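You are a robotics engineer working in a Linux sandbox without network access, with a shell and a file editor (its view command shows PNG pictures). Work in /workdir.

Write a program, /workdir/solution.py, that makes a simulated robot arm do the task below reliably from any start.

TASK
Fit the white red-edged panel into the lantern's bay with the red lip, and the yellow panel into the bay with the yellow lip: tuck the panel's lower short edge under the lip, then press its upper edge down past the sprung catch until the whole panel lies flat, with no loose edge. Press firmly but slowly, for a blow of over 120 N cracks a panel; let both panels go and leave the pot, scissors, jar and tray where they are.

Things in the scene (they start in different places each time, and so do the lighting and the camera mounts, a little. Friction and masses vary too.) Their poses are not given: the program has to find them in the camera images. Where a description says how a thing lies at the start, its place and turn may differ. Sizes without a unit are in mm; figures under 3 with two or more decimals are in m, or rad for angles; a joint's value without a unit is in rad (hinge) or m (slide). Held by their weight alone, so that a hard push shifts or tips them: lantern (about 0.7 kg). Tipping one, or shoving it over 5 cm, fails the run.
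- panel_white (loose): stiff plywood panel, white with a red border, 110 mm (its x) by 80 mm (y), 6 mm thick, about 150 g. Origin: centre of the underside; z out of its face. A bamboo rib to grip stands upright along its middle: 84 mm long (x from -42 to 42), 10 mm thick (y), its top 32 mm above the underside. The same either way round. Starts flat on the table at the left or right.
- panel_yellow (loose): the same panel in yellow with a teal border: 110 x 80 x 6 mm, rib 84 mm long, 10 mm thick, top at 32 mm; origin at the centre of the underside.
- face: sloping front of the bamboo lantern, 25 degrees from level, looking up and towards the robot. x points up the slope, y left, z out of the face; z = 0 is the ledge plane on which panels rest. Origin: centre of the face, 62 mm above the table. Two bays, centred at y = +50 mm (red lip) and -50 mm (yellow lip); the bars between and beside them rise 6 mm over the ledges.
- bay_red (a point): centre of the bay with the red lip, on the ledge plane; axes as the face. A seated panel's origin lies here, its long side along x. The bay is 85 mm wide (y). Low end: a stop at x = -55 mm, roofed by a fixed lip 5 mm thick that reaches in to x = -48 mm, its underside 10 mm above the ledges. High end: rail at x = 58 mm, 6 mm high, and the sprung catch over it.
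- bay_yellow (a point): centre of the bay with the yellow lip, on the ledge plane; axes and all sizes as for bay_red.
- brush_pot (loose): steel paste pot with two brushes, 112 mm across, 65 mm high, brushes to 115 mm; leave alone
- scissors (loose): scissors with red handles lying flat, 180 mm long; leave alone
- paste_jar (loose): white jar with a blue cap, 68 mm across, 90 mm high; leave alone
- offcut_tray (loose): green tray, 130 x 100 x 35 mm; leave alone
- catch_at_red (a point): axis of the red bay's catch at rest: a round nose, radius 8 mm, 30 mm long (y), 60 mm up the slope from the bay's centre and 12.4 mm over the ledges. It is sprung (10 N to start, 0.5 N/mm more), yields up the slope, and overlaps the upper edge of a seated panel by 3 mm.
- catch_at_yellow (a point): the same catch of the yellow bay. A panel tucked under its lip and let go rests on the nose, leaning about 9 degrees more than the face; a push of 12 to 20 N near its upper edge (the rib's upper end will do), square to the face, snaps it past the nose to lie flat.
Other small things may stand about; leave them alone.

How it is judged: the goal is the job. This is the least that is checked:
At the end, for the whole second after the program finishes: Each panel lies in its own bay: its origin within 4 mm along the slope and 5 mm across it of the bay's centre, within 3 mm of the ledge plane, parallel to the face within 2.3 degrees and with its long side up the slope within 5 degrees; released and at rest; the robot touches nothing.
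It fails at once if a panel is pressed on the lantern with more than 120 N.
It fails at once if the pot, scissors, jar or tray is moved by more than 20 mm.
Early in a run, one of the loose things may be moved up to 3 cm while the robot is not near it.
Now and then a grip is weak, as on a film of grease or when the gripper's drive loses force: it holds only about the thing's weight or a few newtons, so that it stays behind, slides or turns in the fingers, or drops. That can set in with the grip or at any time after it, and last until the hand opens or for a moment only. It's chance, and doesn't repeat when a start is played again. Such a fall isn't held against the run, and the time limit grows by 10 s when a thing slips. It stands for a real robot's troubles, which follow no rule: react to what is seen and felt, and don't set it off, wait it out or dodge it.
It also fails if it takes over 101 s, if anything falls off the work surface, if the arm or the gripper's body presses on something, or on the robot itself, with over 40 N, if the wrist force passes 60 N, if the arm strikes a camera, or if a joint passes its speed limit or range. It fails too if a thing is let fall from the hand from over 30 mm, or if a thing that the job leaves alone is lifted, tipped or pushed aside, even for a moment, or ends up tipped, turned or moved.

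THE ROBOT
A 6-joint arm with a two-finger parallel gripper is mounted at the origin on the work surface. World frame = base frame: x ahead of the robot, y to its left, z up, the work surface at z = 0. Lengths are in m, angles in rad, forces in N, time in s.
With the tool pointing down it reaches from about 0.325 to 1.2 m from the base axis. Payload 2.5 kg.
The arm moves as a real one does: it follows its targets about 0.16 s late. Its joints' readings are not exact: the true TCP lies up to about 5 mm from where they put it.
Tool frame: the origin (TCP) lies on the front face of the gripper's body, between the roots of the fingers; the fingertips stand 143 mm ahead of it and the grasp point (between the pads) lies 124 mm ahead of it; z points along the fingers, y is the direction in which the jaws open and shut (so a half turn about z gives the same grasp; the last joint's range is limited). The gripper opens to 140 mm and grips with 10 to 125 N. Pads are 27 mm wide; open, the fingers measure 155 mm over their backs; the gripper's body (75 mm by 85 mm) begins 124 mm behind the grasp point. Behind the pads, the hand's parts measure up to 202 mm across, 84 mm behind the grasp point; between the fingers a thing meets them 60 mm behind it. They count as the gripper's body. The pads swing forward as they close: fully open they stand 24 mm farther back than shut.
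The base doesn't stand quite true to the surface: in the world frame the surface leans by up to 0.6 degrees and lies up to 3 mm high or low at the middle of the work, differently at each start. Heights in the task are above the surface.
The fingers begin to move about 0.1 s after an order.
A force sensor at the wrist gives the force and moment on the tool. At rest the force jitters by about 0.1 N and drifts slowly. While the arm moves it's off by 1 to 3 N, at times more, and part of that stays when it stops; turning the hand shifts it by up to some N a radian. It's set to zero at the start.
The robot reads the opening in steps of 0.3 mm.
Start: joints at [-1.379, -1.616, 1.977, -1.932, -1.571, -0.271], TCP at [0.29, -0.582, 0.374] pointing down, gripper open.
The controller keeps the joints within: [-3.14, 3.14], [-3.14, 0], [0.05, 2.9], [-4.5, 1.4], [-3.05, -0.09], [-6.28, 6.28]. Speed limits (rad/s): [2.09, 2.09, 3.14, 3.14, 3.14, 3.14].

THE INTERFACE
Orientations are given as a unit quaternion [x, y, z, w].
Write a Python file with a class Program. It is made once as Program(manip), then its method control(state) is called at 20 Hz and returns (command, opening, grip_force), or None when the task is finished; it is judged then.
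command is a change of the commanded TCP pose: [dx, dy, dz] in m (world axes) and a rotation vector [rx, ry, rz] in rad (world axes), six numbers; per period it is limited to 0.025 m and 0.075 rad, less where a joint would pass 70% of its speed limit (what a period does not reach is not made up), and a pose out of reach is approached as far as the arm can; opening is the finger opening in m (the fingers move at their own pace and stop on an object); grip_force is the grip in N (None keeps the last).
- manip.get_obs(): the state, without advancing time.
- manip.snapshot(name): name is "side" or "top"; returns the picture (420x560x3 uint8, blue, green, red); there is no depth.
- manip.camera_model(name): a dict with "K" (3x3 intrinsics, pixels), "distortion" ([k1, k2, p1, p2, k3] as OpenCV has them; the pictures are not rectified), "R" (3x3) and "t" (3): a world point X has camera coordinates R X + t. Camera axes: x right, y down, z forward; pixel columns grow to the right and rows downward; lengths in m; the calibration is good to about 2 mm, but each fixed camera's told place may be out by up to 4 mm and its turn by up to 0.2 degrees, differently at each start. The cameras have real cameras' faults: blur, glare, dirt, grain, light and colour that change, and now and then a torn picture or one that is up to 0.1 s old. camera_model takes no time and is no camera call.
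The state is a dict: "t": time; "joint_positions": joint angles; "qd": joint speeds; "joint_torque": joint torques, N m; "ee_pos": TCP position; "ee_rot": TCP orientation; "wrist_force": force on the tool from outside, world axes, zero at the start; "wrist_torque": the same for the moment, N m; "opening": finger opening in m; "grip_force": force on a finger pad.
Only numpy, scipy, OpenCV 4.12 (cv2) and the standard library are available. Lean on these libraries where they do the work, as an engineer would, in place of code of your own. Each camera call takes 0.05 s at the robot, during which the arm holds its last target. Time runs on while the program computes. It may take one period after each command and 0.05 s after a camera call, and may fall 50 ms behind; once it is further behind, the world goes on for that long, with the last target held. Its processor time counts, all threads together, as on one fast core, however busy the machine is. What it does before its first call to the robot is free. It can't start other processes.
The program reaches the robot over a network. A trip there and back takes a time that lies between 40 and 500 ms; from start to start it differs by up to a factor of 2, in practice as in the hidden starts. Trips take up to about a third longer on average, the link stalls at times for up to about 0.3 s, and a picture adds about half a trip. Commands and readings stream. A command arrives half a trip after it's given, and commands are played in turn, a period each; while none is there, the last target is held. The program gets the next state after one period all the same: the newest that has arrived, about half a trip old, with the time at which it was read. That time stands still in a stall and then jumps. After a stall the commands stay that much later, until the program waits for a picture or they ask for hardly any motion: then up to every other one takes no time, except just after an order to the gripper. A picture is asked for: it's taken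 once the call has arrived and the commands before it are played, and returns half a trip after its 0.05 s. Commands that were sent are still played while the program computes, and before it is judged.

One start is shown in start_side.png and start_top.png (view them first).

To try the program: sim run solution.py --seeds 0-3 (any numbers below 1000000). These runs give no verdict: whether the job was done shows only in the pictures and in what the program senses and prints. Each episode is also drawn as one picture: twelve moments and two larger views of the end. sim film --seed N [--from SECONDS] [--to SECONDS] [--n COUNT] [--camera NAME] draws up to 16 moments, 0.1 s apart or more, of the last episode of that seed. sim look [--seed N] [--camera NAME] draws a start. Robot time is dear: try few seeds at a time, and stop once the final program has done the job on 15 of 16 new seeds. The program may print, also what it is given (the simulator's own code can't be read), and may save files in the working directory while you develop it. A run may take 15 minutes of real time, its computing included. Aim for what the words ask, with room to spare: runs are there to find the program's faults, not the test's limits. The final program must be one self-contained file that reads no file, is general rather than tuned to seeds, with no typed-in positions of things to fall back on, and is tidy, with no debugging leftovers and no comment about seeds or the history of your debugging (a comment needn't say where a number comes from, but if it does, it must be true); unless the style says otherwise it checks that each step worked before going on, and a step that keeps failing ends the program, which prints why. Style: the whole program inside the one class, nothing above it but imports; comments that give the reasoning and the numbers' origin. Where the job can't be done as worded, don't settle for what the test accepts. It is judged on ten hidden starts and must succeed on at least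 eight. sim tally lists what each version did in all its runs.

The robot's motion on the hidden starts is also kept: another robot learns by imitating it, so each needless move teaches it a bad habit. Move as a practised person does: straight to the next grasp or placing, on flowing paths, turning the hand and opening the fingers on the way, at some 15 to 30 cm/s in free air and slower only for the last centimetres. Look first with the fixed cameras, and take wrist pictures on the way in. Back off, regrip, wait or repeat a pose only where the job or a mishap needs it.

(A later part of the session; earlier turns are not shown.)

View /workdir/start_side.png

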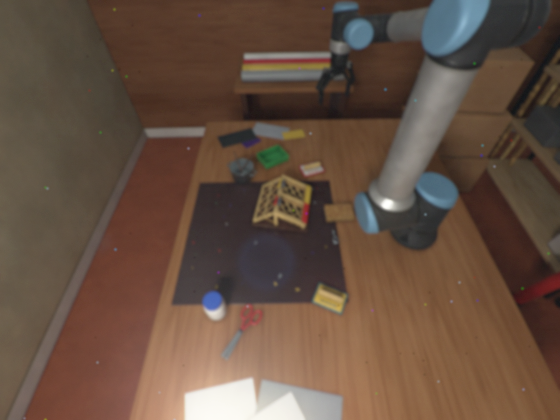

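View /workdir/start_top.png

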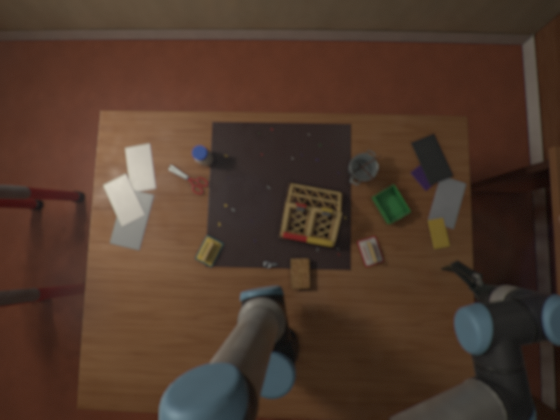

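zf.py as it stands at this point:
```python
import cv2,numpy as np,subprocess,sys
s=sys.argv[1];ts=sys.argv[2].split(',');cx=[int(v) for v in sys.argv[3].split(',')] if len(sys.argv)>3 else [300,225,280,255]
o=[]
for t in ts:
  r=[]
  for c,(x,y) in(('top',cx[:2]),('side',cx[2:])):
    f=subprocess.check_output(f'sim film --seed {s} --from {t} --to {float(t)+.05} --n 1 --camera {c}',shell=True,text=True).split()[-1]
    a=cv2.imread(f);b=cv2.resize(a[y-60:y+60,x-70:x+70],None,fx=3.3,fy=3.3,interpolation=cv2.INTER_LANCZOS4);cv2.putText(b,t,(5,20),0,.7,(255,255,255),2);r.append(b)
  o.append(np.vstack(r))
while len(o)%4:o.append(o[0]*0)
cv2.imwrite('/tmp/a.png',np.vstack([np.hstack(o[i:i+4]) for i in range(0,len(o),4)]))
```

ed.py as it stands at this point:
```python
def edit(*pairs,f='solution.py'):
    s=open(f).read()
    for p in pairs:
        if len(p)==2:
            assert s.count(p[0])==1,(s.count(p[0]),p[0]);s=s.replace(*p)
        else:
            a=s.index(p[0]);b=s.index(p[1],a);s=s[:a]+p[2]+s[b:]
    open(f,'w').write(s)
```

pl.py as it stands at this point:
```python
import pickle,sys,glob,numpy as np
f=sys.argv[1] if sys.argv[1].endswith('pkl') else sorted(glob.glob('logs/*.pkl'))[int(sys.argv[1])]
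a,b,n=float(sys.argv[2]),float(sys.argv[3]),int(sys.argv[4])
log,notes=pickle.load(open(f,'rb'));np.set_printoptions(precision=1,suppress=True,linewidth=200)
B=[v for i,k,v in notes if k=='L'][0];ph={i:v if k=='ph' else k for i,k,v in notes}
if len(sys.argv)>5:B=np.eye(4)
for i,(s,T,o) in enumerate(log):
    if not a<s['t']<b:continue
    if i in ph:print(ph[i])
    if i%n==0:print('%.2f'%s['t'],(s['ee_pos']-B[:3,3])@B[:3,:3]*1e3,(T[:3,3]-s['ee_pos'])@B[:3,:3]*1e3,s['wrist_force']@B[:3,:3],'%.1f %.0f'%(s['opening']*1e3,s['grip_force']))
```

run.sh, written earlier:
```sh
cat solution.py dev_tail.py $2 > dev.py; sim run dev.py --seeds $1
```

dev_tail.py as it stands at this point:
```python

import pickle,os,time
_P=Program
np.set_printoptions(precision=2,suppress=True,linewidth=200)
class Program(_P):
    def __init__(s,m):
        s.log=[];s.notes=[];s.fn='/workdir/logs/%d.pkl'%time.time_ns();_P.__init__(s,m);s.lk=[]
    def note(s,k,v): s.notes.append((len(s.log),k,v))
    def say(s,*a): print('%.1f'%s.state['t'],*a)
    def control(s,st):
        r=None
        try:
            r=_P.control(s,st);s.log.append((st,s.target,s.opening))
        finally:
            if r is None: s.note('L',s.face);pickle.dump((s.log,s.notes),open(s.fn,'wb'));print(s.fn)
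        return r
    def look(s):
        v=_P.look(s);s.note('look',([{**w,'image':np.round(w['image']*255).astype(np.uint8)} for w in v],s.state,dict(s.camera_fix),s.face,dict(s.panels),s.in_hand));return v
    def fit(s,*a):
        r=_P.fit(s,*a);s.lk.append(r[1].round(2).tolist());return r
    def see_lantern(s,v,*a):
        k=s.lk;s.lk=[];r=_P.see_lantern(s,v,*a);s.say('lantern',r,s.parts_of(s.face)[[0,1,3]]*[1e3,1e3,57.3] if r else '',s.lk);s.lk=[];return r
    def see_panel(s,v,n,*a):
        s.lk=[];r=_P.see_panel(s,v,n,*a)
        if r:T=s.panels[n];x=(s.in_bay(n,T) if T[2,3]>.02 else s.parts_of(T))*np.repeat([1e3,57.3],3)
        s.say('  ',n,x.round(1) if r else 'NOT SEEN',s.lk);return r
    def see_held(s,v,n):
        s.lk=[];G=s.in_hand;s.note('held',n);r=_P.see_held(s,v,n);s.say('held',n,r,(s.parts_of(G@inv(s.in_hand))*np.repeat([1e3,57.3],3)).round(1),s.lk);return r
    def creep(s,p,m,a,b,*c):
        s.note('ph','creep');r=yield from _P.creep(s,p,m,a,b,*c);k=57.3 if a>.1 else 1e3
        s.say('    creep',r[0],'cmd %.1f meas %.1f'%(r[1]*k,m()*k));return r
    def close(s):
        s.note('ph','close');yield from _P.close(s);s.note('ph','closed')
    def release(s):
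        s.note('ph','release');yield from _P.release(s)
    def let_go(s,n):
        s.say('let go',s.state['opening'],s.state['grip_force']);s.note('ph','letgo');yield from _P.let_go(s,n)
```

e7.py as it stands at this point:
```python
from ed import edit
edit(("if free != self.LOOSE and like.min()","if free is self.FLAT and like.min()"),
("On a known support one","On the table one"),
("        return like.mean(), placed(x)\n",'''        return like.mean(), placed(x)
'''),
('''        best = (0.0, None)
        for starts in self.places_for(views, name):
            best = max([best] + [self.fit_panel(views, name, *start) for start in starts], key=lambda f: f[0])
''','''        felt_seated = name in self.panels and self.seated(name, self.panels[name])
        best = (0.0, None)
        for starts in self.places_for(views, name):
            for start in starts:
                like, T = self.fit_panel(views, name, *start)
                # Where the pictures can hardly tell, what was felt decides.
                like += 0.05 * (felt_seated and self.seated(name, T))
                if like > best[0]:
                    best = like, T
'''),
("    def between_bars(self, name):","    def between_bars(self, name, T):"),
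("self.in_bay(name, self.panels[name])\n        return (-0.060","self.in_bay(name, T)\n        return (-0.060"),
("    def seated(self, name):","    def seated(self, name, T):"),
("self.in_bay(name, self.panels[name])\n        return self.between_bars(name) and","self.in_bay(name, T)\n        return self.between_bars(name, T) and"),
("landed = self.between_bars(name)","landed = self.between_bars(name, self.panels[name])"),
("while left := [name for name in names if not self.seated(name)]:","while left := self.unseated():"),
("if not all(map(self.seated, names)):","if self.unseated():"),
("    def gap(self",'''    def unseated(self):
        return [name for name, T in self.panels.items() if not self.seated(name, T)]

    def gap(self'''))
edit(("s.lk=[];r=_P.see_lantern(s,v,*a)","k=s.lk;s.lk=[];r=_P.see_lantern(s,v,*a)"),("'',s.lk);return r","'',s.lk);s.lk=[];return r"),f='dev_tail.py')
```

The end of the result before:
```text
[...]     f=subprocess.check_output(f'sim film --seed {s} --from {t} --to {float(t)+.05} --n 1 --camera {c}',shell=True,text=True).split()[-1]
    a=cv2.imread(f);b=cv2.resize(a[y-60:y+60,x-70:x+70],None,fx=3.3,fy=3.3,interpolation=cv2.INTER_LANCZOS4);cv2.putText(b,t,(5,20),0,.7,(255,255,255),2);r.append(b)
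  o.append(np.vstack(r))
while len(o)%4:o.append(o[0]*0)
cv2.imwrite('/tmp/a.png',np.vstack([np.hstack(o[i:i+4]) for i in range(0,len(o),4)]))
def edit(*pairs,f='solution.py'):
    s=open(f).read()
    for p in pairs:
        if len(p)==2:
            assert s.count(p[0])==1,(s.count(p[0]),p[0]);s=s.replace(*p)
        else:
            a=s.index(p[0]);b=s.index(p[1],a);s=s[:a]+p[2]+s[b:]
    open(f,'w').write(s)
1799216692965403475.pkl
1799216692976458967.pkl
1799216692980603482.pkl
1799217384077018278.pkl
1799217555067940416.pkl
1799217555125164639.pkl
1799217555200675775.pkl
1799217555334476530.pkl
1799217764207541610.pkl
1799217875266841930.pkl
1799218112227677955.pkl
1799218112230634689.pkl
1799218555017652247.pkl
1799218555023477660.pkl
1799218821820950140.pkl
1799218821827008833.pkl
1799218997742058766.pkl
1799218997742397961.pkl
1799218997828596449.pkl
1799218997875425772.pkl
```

```bash
cd /workdir && python3 zf.py 102 4.6,4.8,4.9,4.98 355,250,312,170 && cp /tmp/a.png /tmp/b.png; python3 zf.py 101 19.5,20.2,21,22.1 200,225,305,295
```

View /tmp/b.png

View /tmp/a.png

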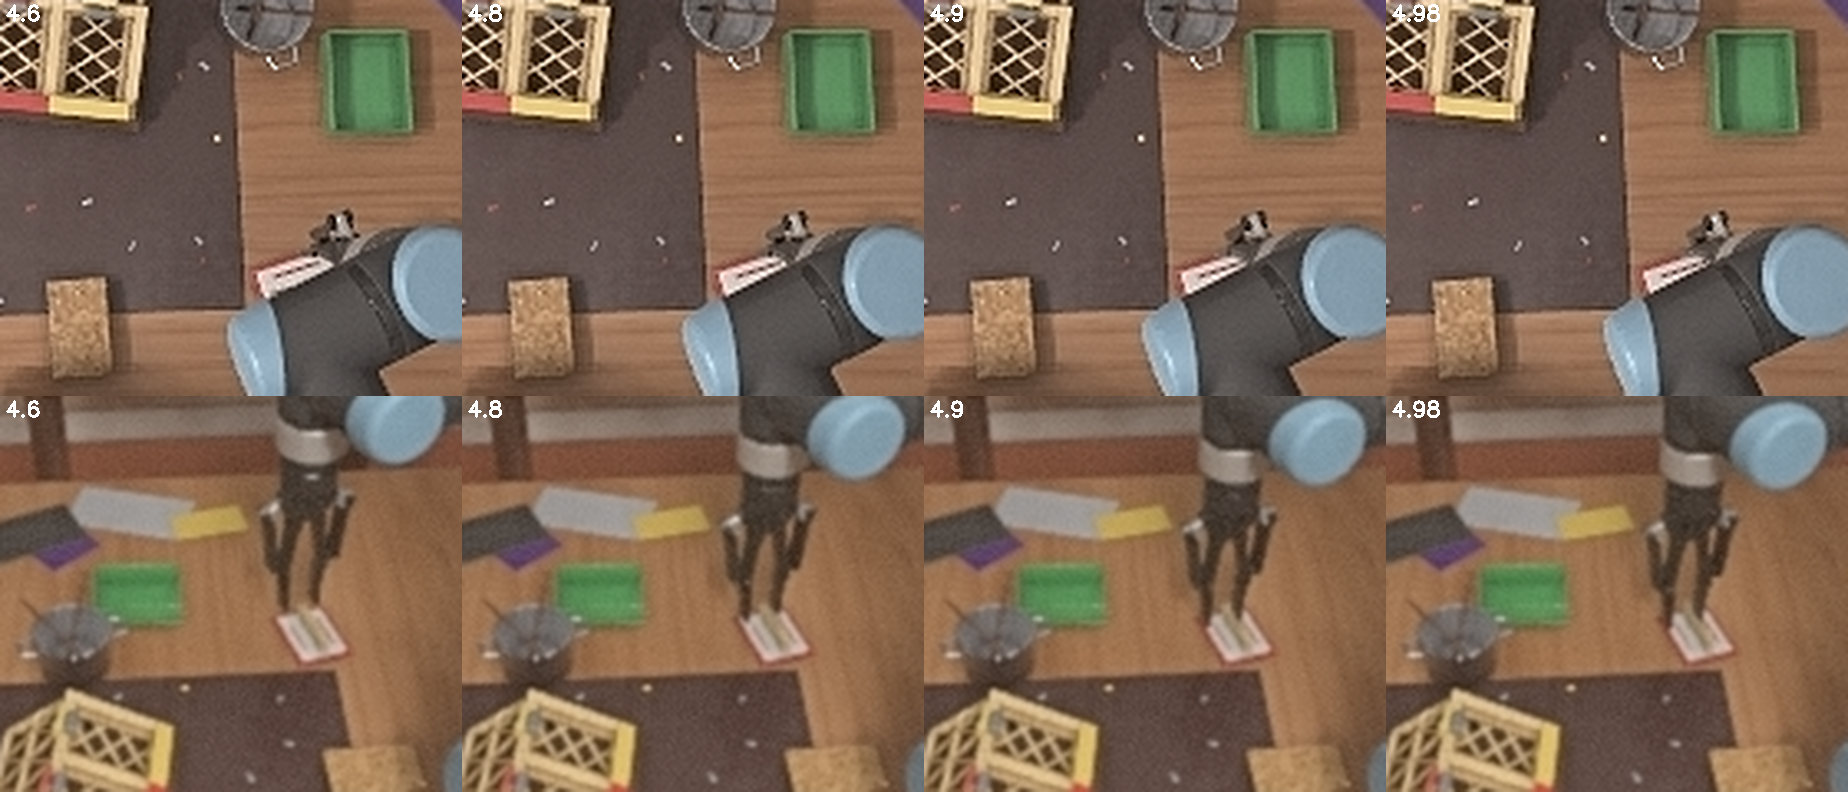

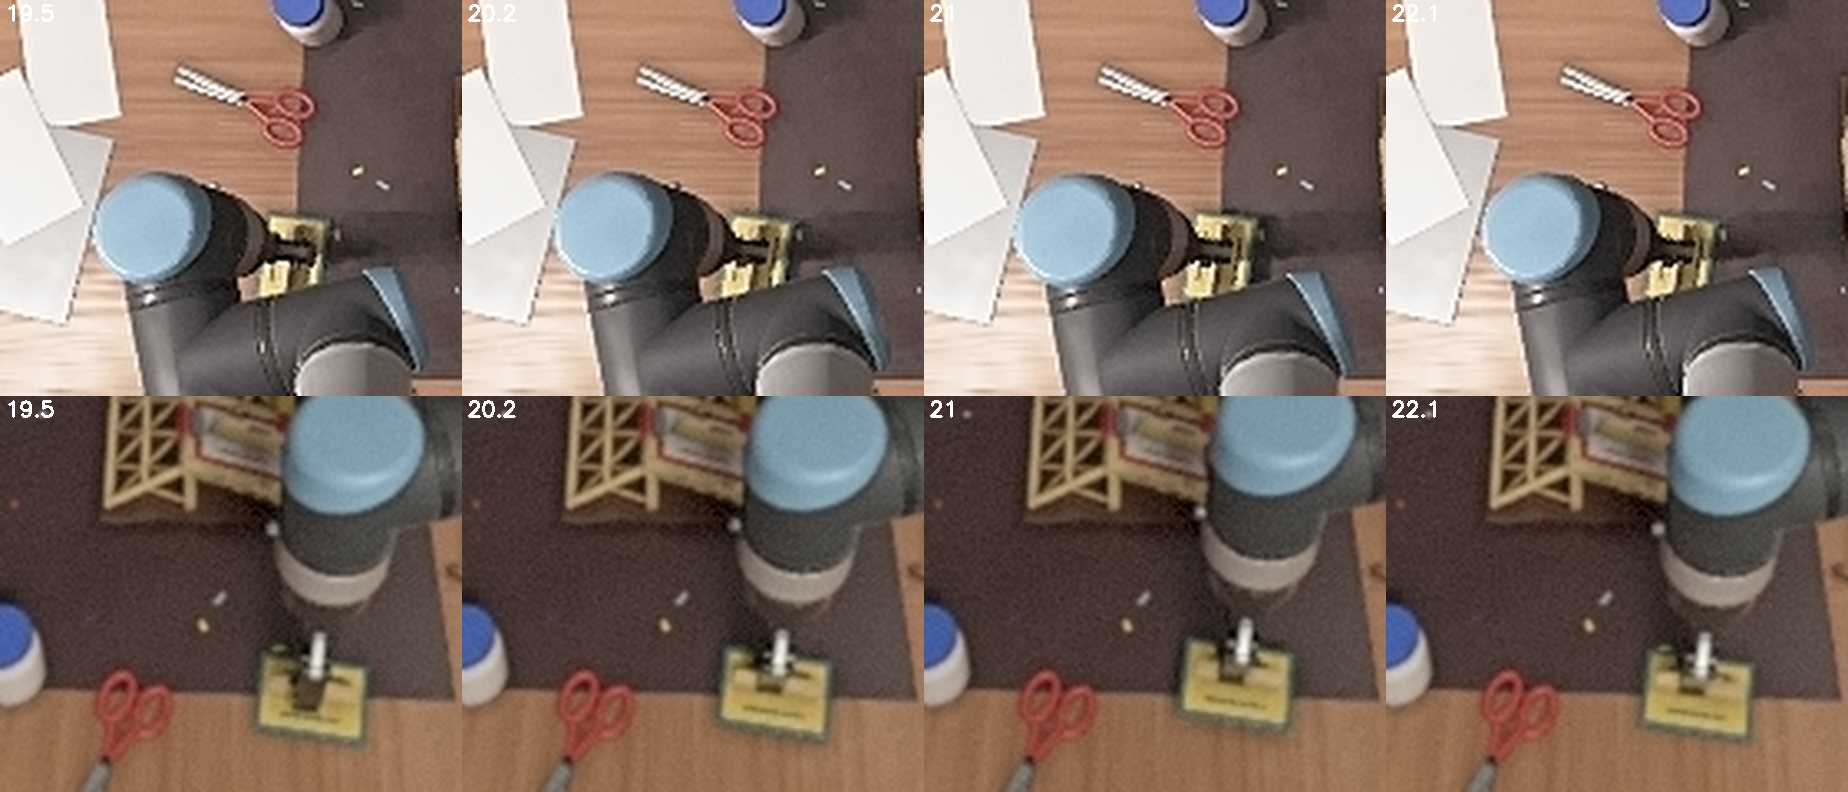

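```bash
cd /workdir && python3 - <<'E'
from ed import edit
edit(("            if r is None: s.note('L',s.face);pickle.dump((s.log,s.notes),open(s.fn,'wb'));print(s.fn)",
"            if r is None: s.note('L',s.face);pickle.dump((s.log,s.notes),open(s.fn,'wb'));print(s.fn)\n            elif DUMP and any(a<st['t']<b for a,b in DUMP) and len(s.log)%2==0:pickle.dump((s.log,s.notes[:0]+[(0,'L',s.face)]+[n for n in s.notes if n[1]!='look']),open(s.fn,'wb'))"),
("_P=Program\n","_P=Program\nDUMP=[(4,6),(21,24)]\n"),
("s.note('look',([","s.nl=getattr(s,'nl',0)+1;s.note('look',(["),
("s.in_hand));return v","s.in_hand));pickle.dump(([],s.notes[-1:]),open(s.fn[:-4]+'_%d.lk'%s.nl,'wb')) if DUMP else 0;return v"),f='dev_tail.py')
E
sh run.sh 101-102; ls -t logs | head
```

```text
seed 101: ran (31.77 s, 2.62 s of it while the program computed)
  peaks (forces smoothed over 0.04 s; joint_speed as a share of its limit): {'wrist_N': 12.22, 'joint_speed': 0.51}
  printed:
    0.5 lantern True [534.68 -18.37   3.13] [[0.87], [0.82]]
    0.5    white [ 451.6 -312.4    0.   134.8   -0.     0. ] [[0.91, 0.91]]
    0.5    yellow [455.6 300.9   0.   -6.7  -0.    0. ] [[0.71, 0.89]]
    3.5 lantern True [534.63 -18.24   3.03] [[0.86], [0.81]]
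    3.5    white [ 450.8 -312.1    0.   133.5   -0.     0. ] [[0.69, 0.91]]
    8.3 lantern True [534.32 -17.93   2.97] [[0.81], [0.75]]
    8.3 held white True [-2.5 -3.4 -5.   0.1 -0.1  0. ] [[0.93, 0.93], [0.93, 0.93]]
    11.0     creep True cmd -4.6 meas -2.7
    12.4     creep True cmd -55.8 meas -54.1
    14.6     creep True cmd -0.5 meas 0.6
    17.0 lantern True [534.02 -18.66   2.29] [[0.84], [0.77]]
    17.0    white [-55.    0.1  -0.    0.4  -0.   -0. ] [[0.94, 0.93], [0.88, 0.32], [0.9, 0.26], [0.76, 0.28]]
    17.0    yellow [455.4 301.4   0.   -6.8  -0.    0. ] [[0.76, 0.88]]
    22.0 lantern True [533.99 -18.1    2.25] [[0.78], [0.77]]
    22.0 held yellow True [-2.1  0.7 -3.8 -0.   0.1  0. ] [[0.89, 0.94], [0.89, 0.94]]
    24.1     creep True cmd -3.4 meas -1.5
    25.6     creep True cmd -56.6 meas -54.8
    28.0     creep True cmd -1.2 meas -0.0
    29.9 lantern True [533.41 -18.91   1.98] [[0.84], [0.8]]
    29.9    yellow [-55.    0.9   0.    0.2  -0.   -0. ] [[0.9, 0.88], [0.87, 0.56], [0.9, 0.55], [0.74, 0.57]]
    Both panels are seated.
    /workdir/logs/1799219363222362810.pkl
seed 102: stopped at 5.13 s: the force at the wrist passed 60 N (5.13 s, 1.4 s of it while the program computed)
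  peaks (forces smoothed over 0.04 s; joint_speed as a share of its limit): {'wrist_N': 62.67, 'joint_speed': 0.15}
  printed:
    0.4 lantern True [629.55 -68.33  -7.09] [[0.87], [0.83]]
    0.4    white [ 360.3 -365.2    0.   106.2   -0.     0. ] [[0.92, 0.88]]
    0.4    yellow [380.2 211.4   0.   22.   -0.    0. ] [[0.87, 0.76]]
    3.5 lantern True [629.54 -68.39  -7.08] [[0.87], [0.83]]
    3.5    white [ 360.3 -365.5    0.   106.2   -0.     0. ] [[0.89, 0.89]]
seed 101 drawn, picture: /workdir/pics/film_42_101.png
seed 102 drawn, picture: /workdir/pics/film_42_102.png
2 run
1799219363222362810.pkl
1799219363222362810_6.lk
1799219363222362810_5.lk
1799219363222362810_4.lk
1799219363222362810_3.lk
1799219363303156368.pkl
1799219363303156368_2.lk
1799219363222362810_2.lk
1799219363303156368_1.lk
1799219363222362810_1.lk
```

```bash
cd /workdir && python3 pl.py logs/1799219363303156368.pkl 3.3 6 1 w; python3 pl.py logs/1799219363222362810.pkl 18.3 21 2 w
```

```text
3.71 [ 361.9 -400.9  269. ] [ 0.   1.9 -4.1] [0.4 0.2 0.1] 40.0 0
3.77 [ 361.9 -400.9  269. ] [ 0.   3.8 -8.2] [0.1 0.3 0.4] 40.0 0
3.80 [ 361.9 -400.9  269. ] [  0.    6.2 -13.6] [0.3 0.1 0.1] 40.0 0
3.86 [ 361.9 -400.9  269. ] [  0.    9.2 -20.5] [-0.1 -0.2  0.3] 40.0 0
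3.91 [ 361.9 -400.8  268.6] [  0.   11.8 -27.1] [0.3 0.  0.5] 40.0 0
3.96 [ 362.  -400.3  267.7] [ -0.   14.  -32.7] [0.4 0.1 0.7] 40.0 0
4.02 [ 362.  -399.3  265.2] [ -0.   15.3 -36.7] [ 0.2 -0.7  0.7] 40.0 0
4.05 [ 362.  -398.3  263.1] [ -0.1  16.5 -40.8] [ 0.3 -0.7  1.4] 40.0 0
4.11 [ 362. -396.  258.] [ -0.1  16.2 -41.5] [ 0.7 -0.7  1.1] 40.0 0
4.11 [ 362. -396.  258.] [ -0.1  17.9 -47.2] [ 0.7 -0.7  1.1] 40.0 0
4.11 [ 362. -396.  258.] [ -0.1  19.4 -52.6] [ 0.7 -0.7  1.1] 40.0 0
4.25 [ 362. -389.  241.] [ -0.1  13.7 -40.8] [ 0.2  1.6 -0.1] 40.0 0
4.31 [ 361.9 -386.5  235. ] [  0.1  12.2 -39.7] [-0.4  1.4 -1.2] 40.0 0
4.35 [ 361.9 -385.4  232.3] [  0.1  11.9 -41.5] [ 0.2  0.9 -0.3] 40.0 0
4.41 [ 362.  -384.2  228.8] [  0.   11.4 -42.4] [ 0.5 -0.4  1.7] 40.0 0
4.46 [ 362.  -382.8  224.8] [ -0.   10.6 -42.4] [ 0.4 -0.4  0.2] 40.0 0
4.51 [ 362.1 -381.3  220. ] [ -0.1   9.4 -41.3] [ 0.6 -0.1  0.4] 40.0 0
4.56 [ 362.1 -379.7  214.8] [ -0.1   8.  -39.6] [-0.3  0.6  0.5] 40.0 0
4.61 [ 362.  -378.1  209.6] [ -0.    6.7 -37.5] [-0.4  0.4  0.1] 40.0 0
4.66 [ 362.  -376.7  204.4] [ -0.    5.3 -35.1] [-0.3  0.5 -0.9] 40.0 0
4.70 [ 362.  -375.7  200.2] [ -0.    4.4 -33.4] [-0.  -0.1 -1. ] 40.0 0
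4.76 [ 362.  -374.5  194.6] [ -0.    3.2 -30. ] [ 0.4 -0.1 -0.4] 40.0 0
4.80 [ 362.  -373.8  190.9] [ -0.    2.5 -28.1] [ 0.5  0.  -0.7] 40.0 0
4.86 [ 362.  -373.   185.9] [ -0.    1.7 -24.6] [0.3 0.7 0.2] 40.0 0
4.91 [ 362.  -372.4  182. ] [ -0.    1.2 -21.8] [0.4 0.4 0.2] 40.0 0
4.96 [ 362.  -372.   178.3] [ -0.    0.8 -19. ] [ 0.7  0.4 -0.4] 40.0 0
5.01 [ 362.  -371.8  175. ] [ -0.    0.5 -16. ] [-0.1 -0.3 -0.2] 40.0 0
18.31 [461.5 295.  204.7] [ -0.1   5.2 -29.4] [-2.6 -3.6  0.2] 40.0 0
18.40 [461.4 297.2 195.6] [ -0.1   3.3 -26.2] [-3.  -3.3  0.9] 40.0 0
18.49 [461.4 298.7 187.4] [ -0.1   1.9 -22.7] [-2.6 -3.2 -0.1] 40.0 0
18.60 [461.4 299.8 179. ] [ -0.    0.8 -17.7] [-2.9 -4.3  0.3] 40.0 0
18.70 [461.3 300.3 172.5] [ -0.    0.3 -13.2] [-2.9 -3.8  0.3] 40.0 0
close
18.81 [461.3 300.5 166.9] [ 0.   0.1 -7.9] [-3.2 -3.4  0.2] 40.0 0
18.88 [461.3 300.6 163.8] [ 0.   0.1 -4.8] [-3.5 -4.  -0.1] 40.0 0
19.00 [461.3 300.6 160.6] [ 0.   0.  -1.6] [-2.7 -3.6 -0.2] 40.0 0
19.10 [461.3 300.6 159.4] [ 0.   0.  -0.4] [-3.  -3.8 -0.4] 30.0 0
closed
19.20 [461.5 300.7 159.3] [-0.2 -0.   1.2] [-3.1 -2.9  9.8] 6.4 56
19.31 [461.7 300.8 159.5] [-0.4 -0.3  8.5] [-5.2 -4.   9.6] 6.4 61
19.40 [461.7 300.8 159.5] [-0.6 -2.2 21.8] [-4.9 -3.7  8.6] 6.4 61
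19.51 [461.2 300.6 160.5] [ -1.1 -11.2  37.9] [-3.1 -4.1 -2.6] 6.4 60
19.61 [461.1 300.3 166. ] [ -3.  -30.4  48.4] [-3.2 -2.8 -2.9] 6.4 60
19.70 [461.  298.7 176. ] [ -5.5 -53.8  50.9] [-3.7 -2.1 -2.3] 6.4 60
19.79 [460.6 292.9 189.5] [ -7.7 -74.2  46.5] [-2.7 -3.3 -2.5] 6.4 60
19.91 [459.2 276.6 207.3] [ -8.9 -84.9  35.8] [-2.1 -2.3 -1.5] 6.4 60
20.00 [457.4 257.2 219.7] [ -9.5 -92.9  28.8] [-2.2 -3.4 -1.9] 6.4 60
20.11 [454.8 230.4 231.3] [ -9.2 -93.7  21.2] [-2.1 -3.3 -1.6] 6.4 60
20.20 [452.5 206.2 238.8] [ -9.  -97.3  16.6] [-2.5 -2.5 -2.6] 6.4 60
20.30 [449.9 179.2 245.2] [ -8.3 -98.1  12. ] [-3.1 -3.3 -1.6] 6.4 60
20.40 [447.5 151.8 250. ] [ -7.5 -98.7   7.8] [-3.4 -2.8 -2.1] 6.4 60
20.51 [445.1 121.8 253.8] [ -6.2 -96.7   3.6] [-1.2 -3.9 -4.1] 6.4 60
20.60 [443.3  96.4 255.9] [ -5.1 -98.7  -0.2] [-2.2 -1.8 -4. ] 6.4 60
20.70 [441.5  68.5 257. ] [ -3.3 -94.7  -4.3] [-1.8 -3.6 -3.3] 6.4 60
20.80 [440.1  40.7 257.1] [ -1.2 -86.2  -8.2] [-2.3 -2.7 -4.3] 6.4 60
20.90 [439.2  13.3 255.9] [  1.3 -73.3 -12.3] [-1.5 -3.6 -3.3] 6.4 60
```

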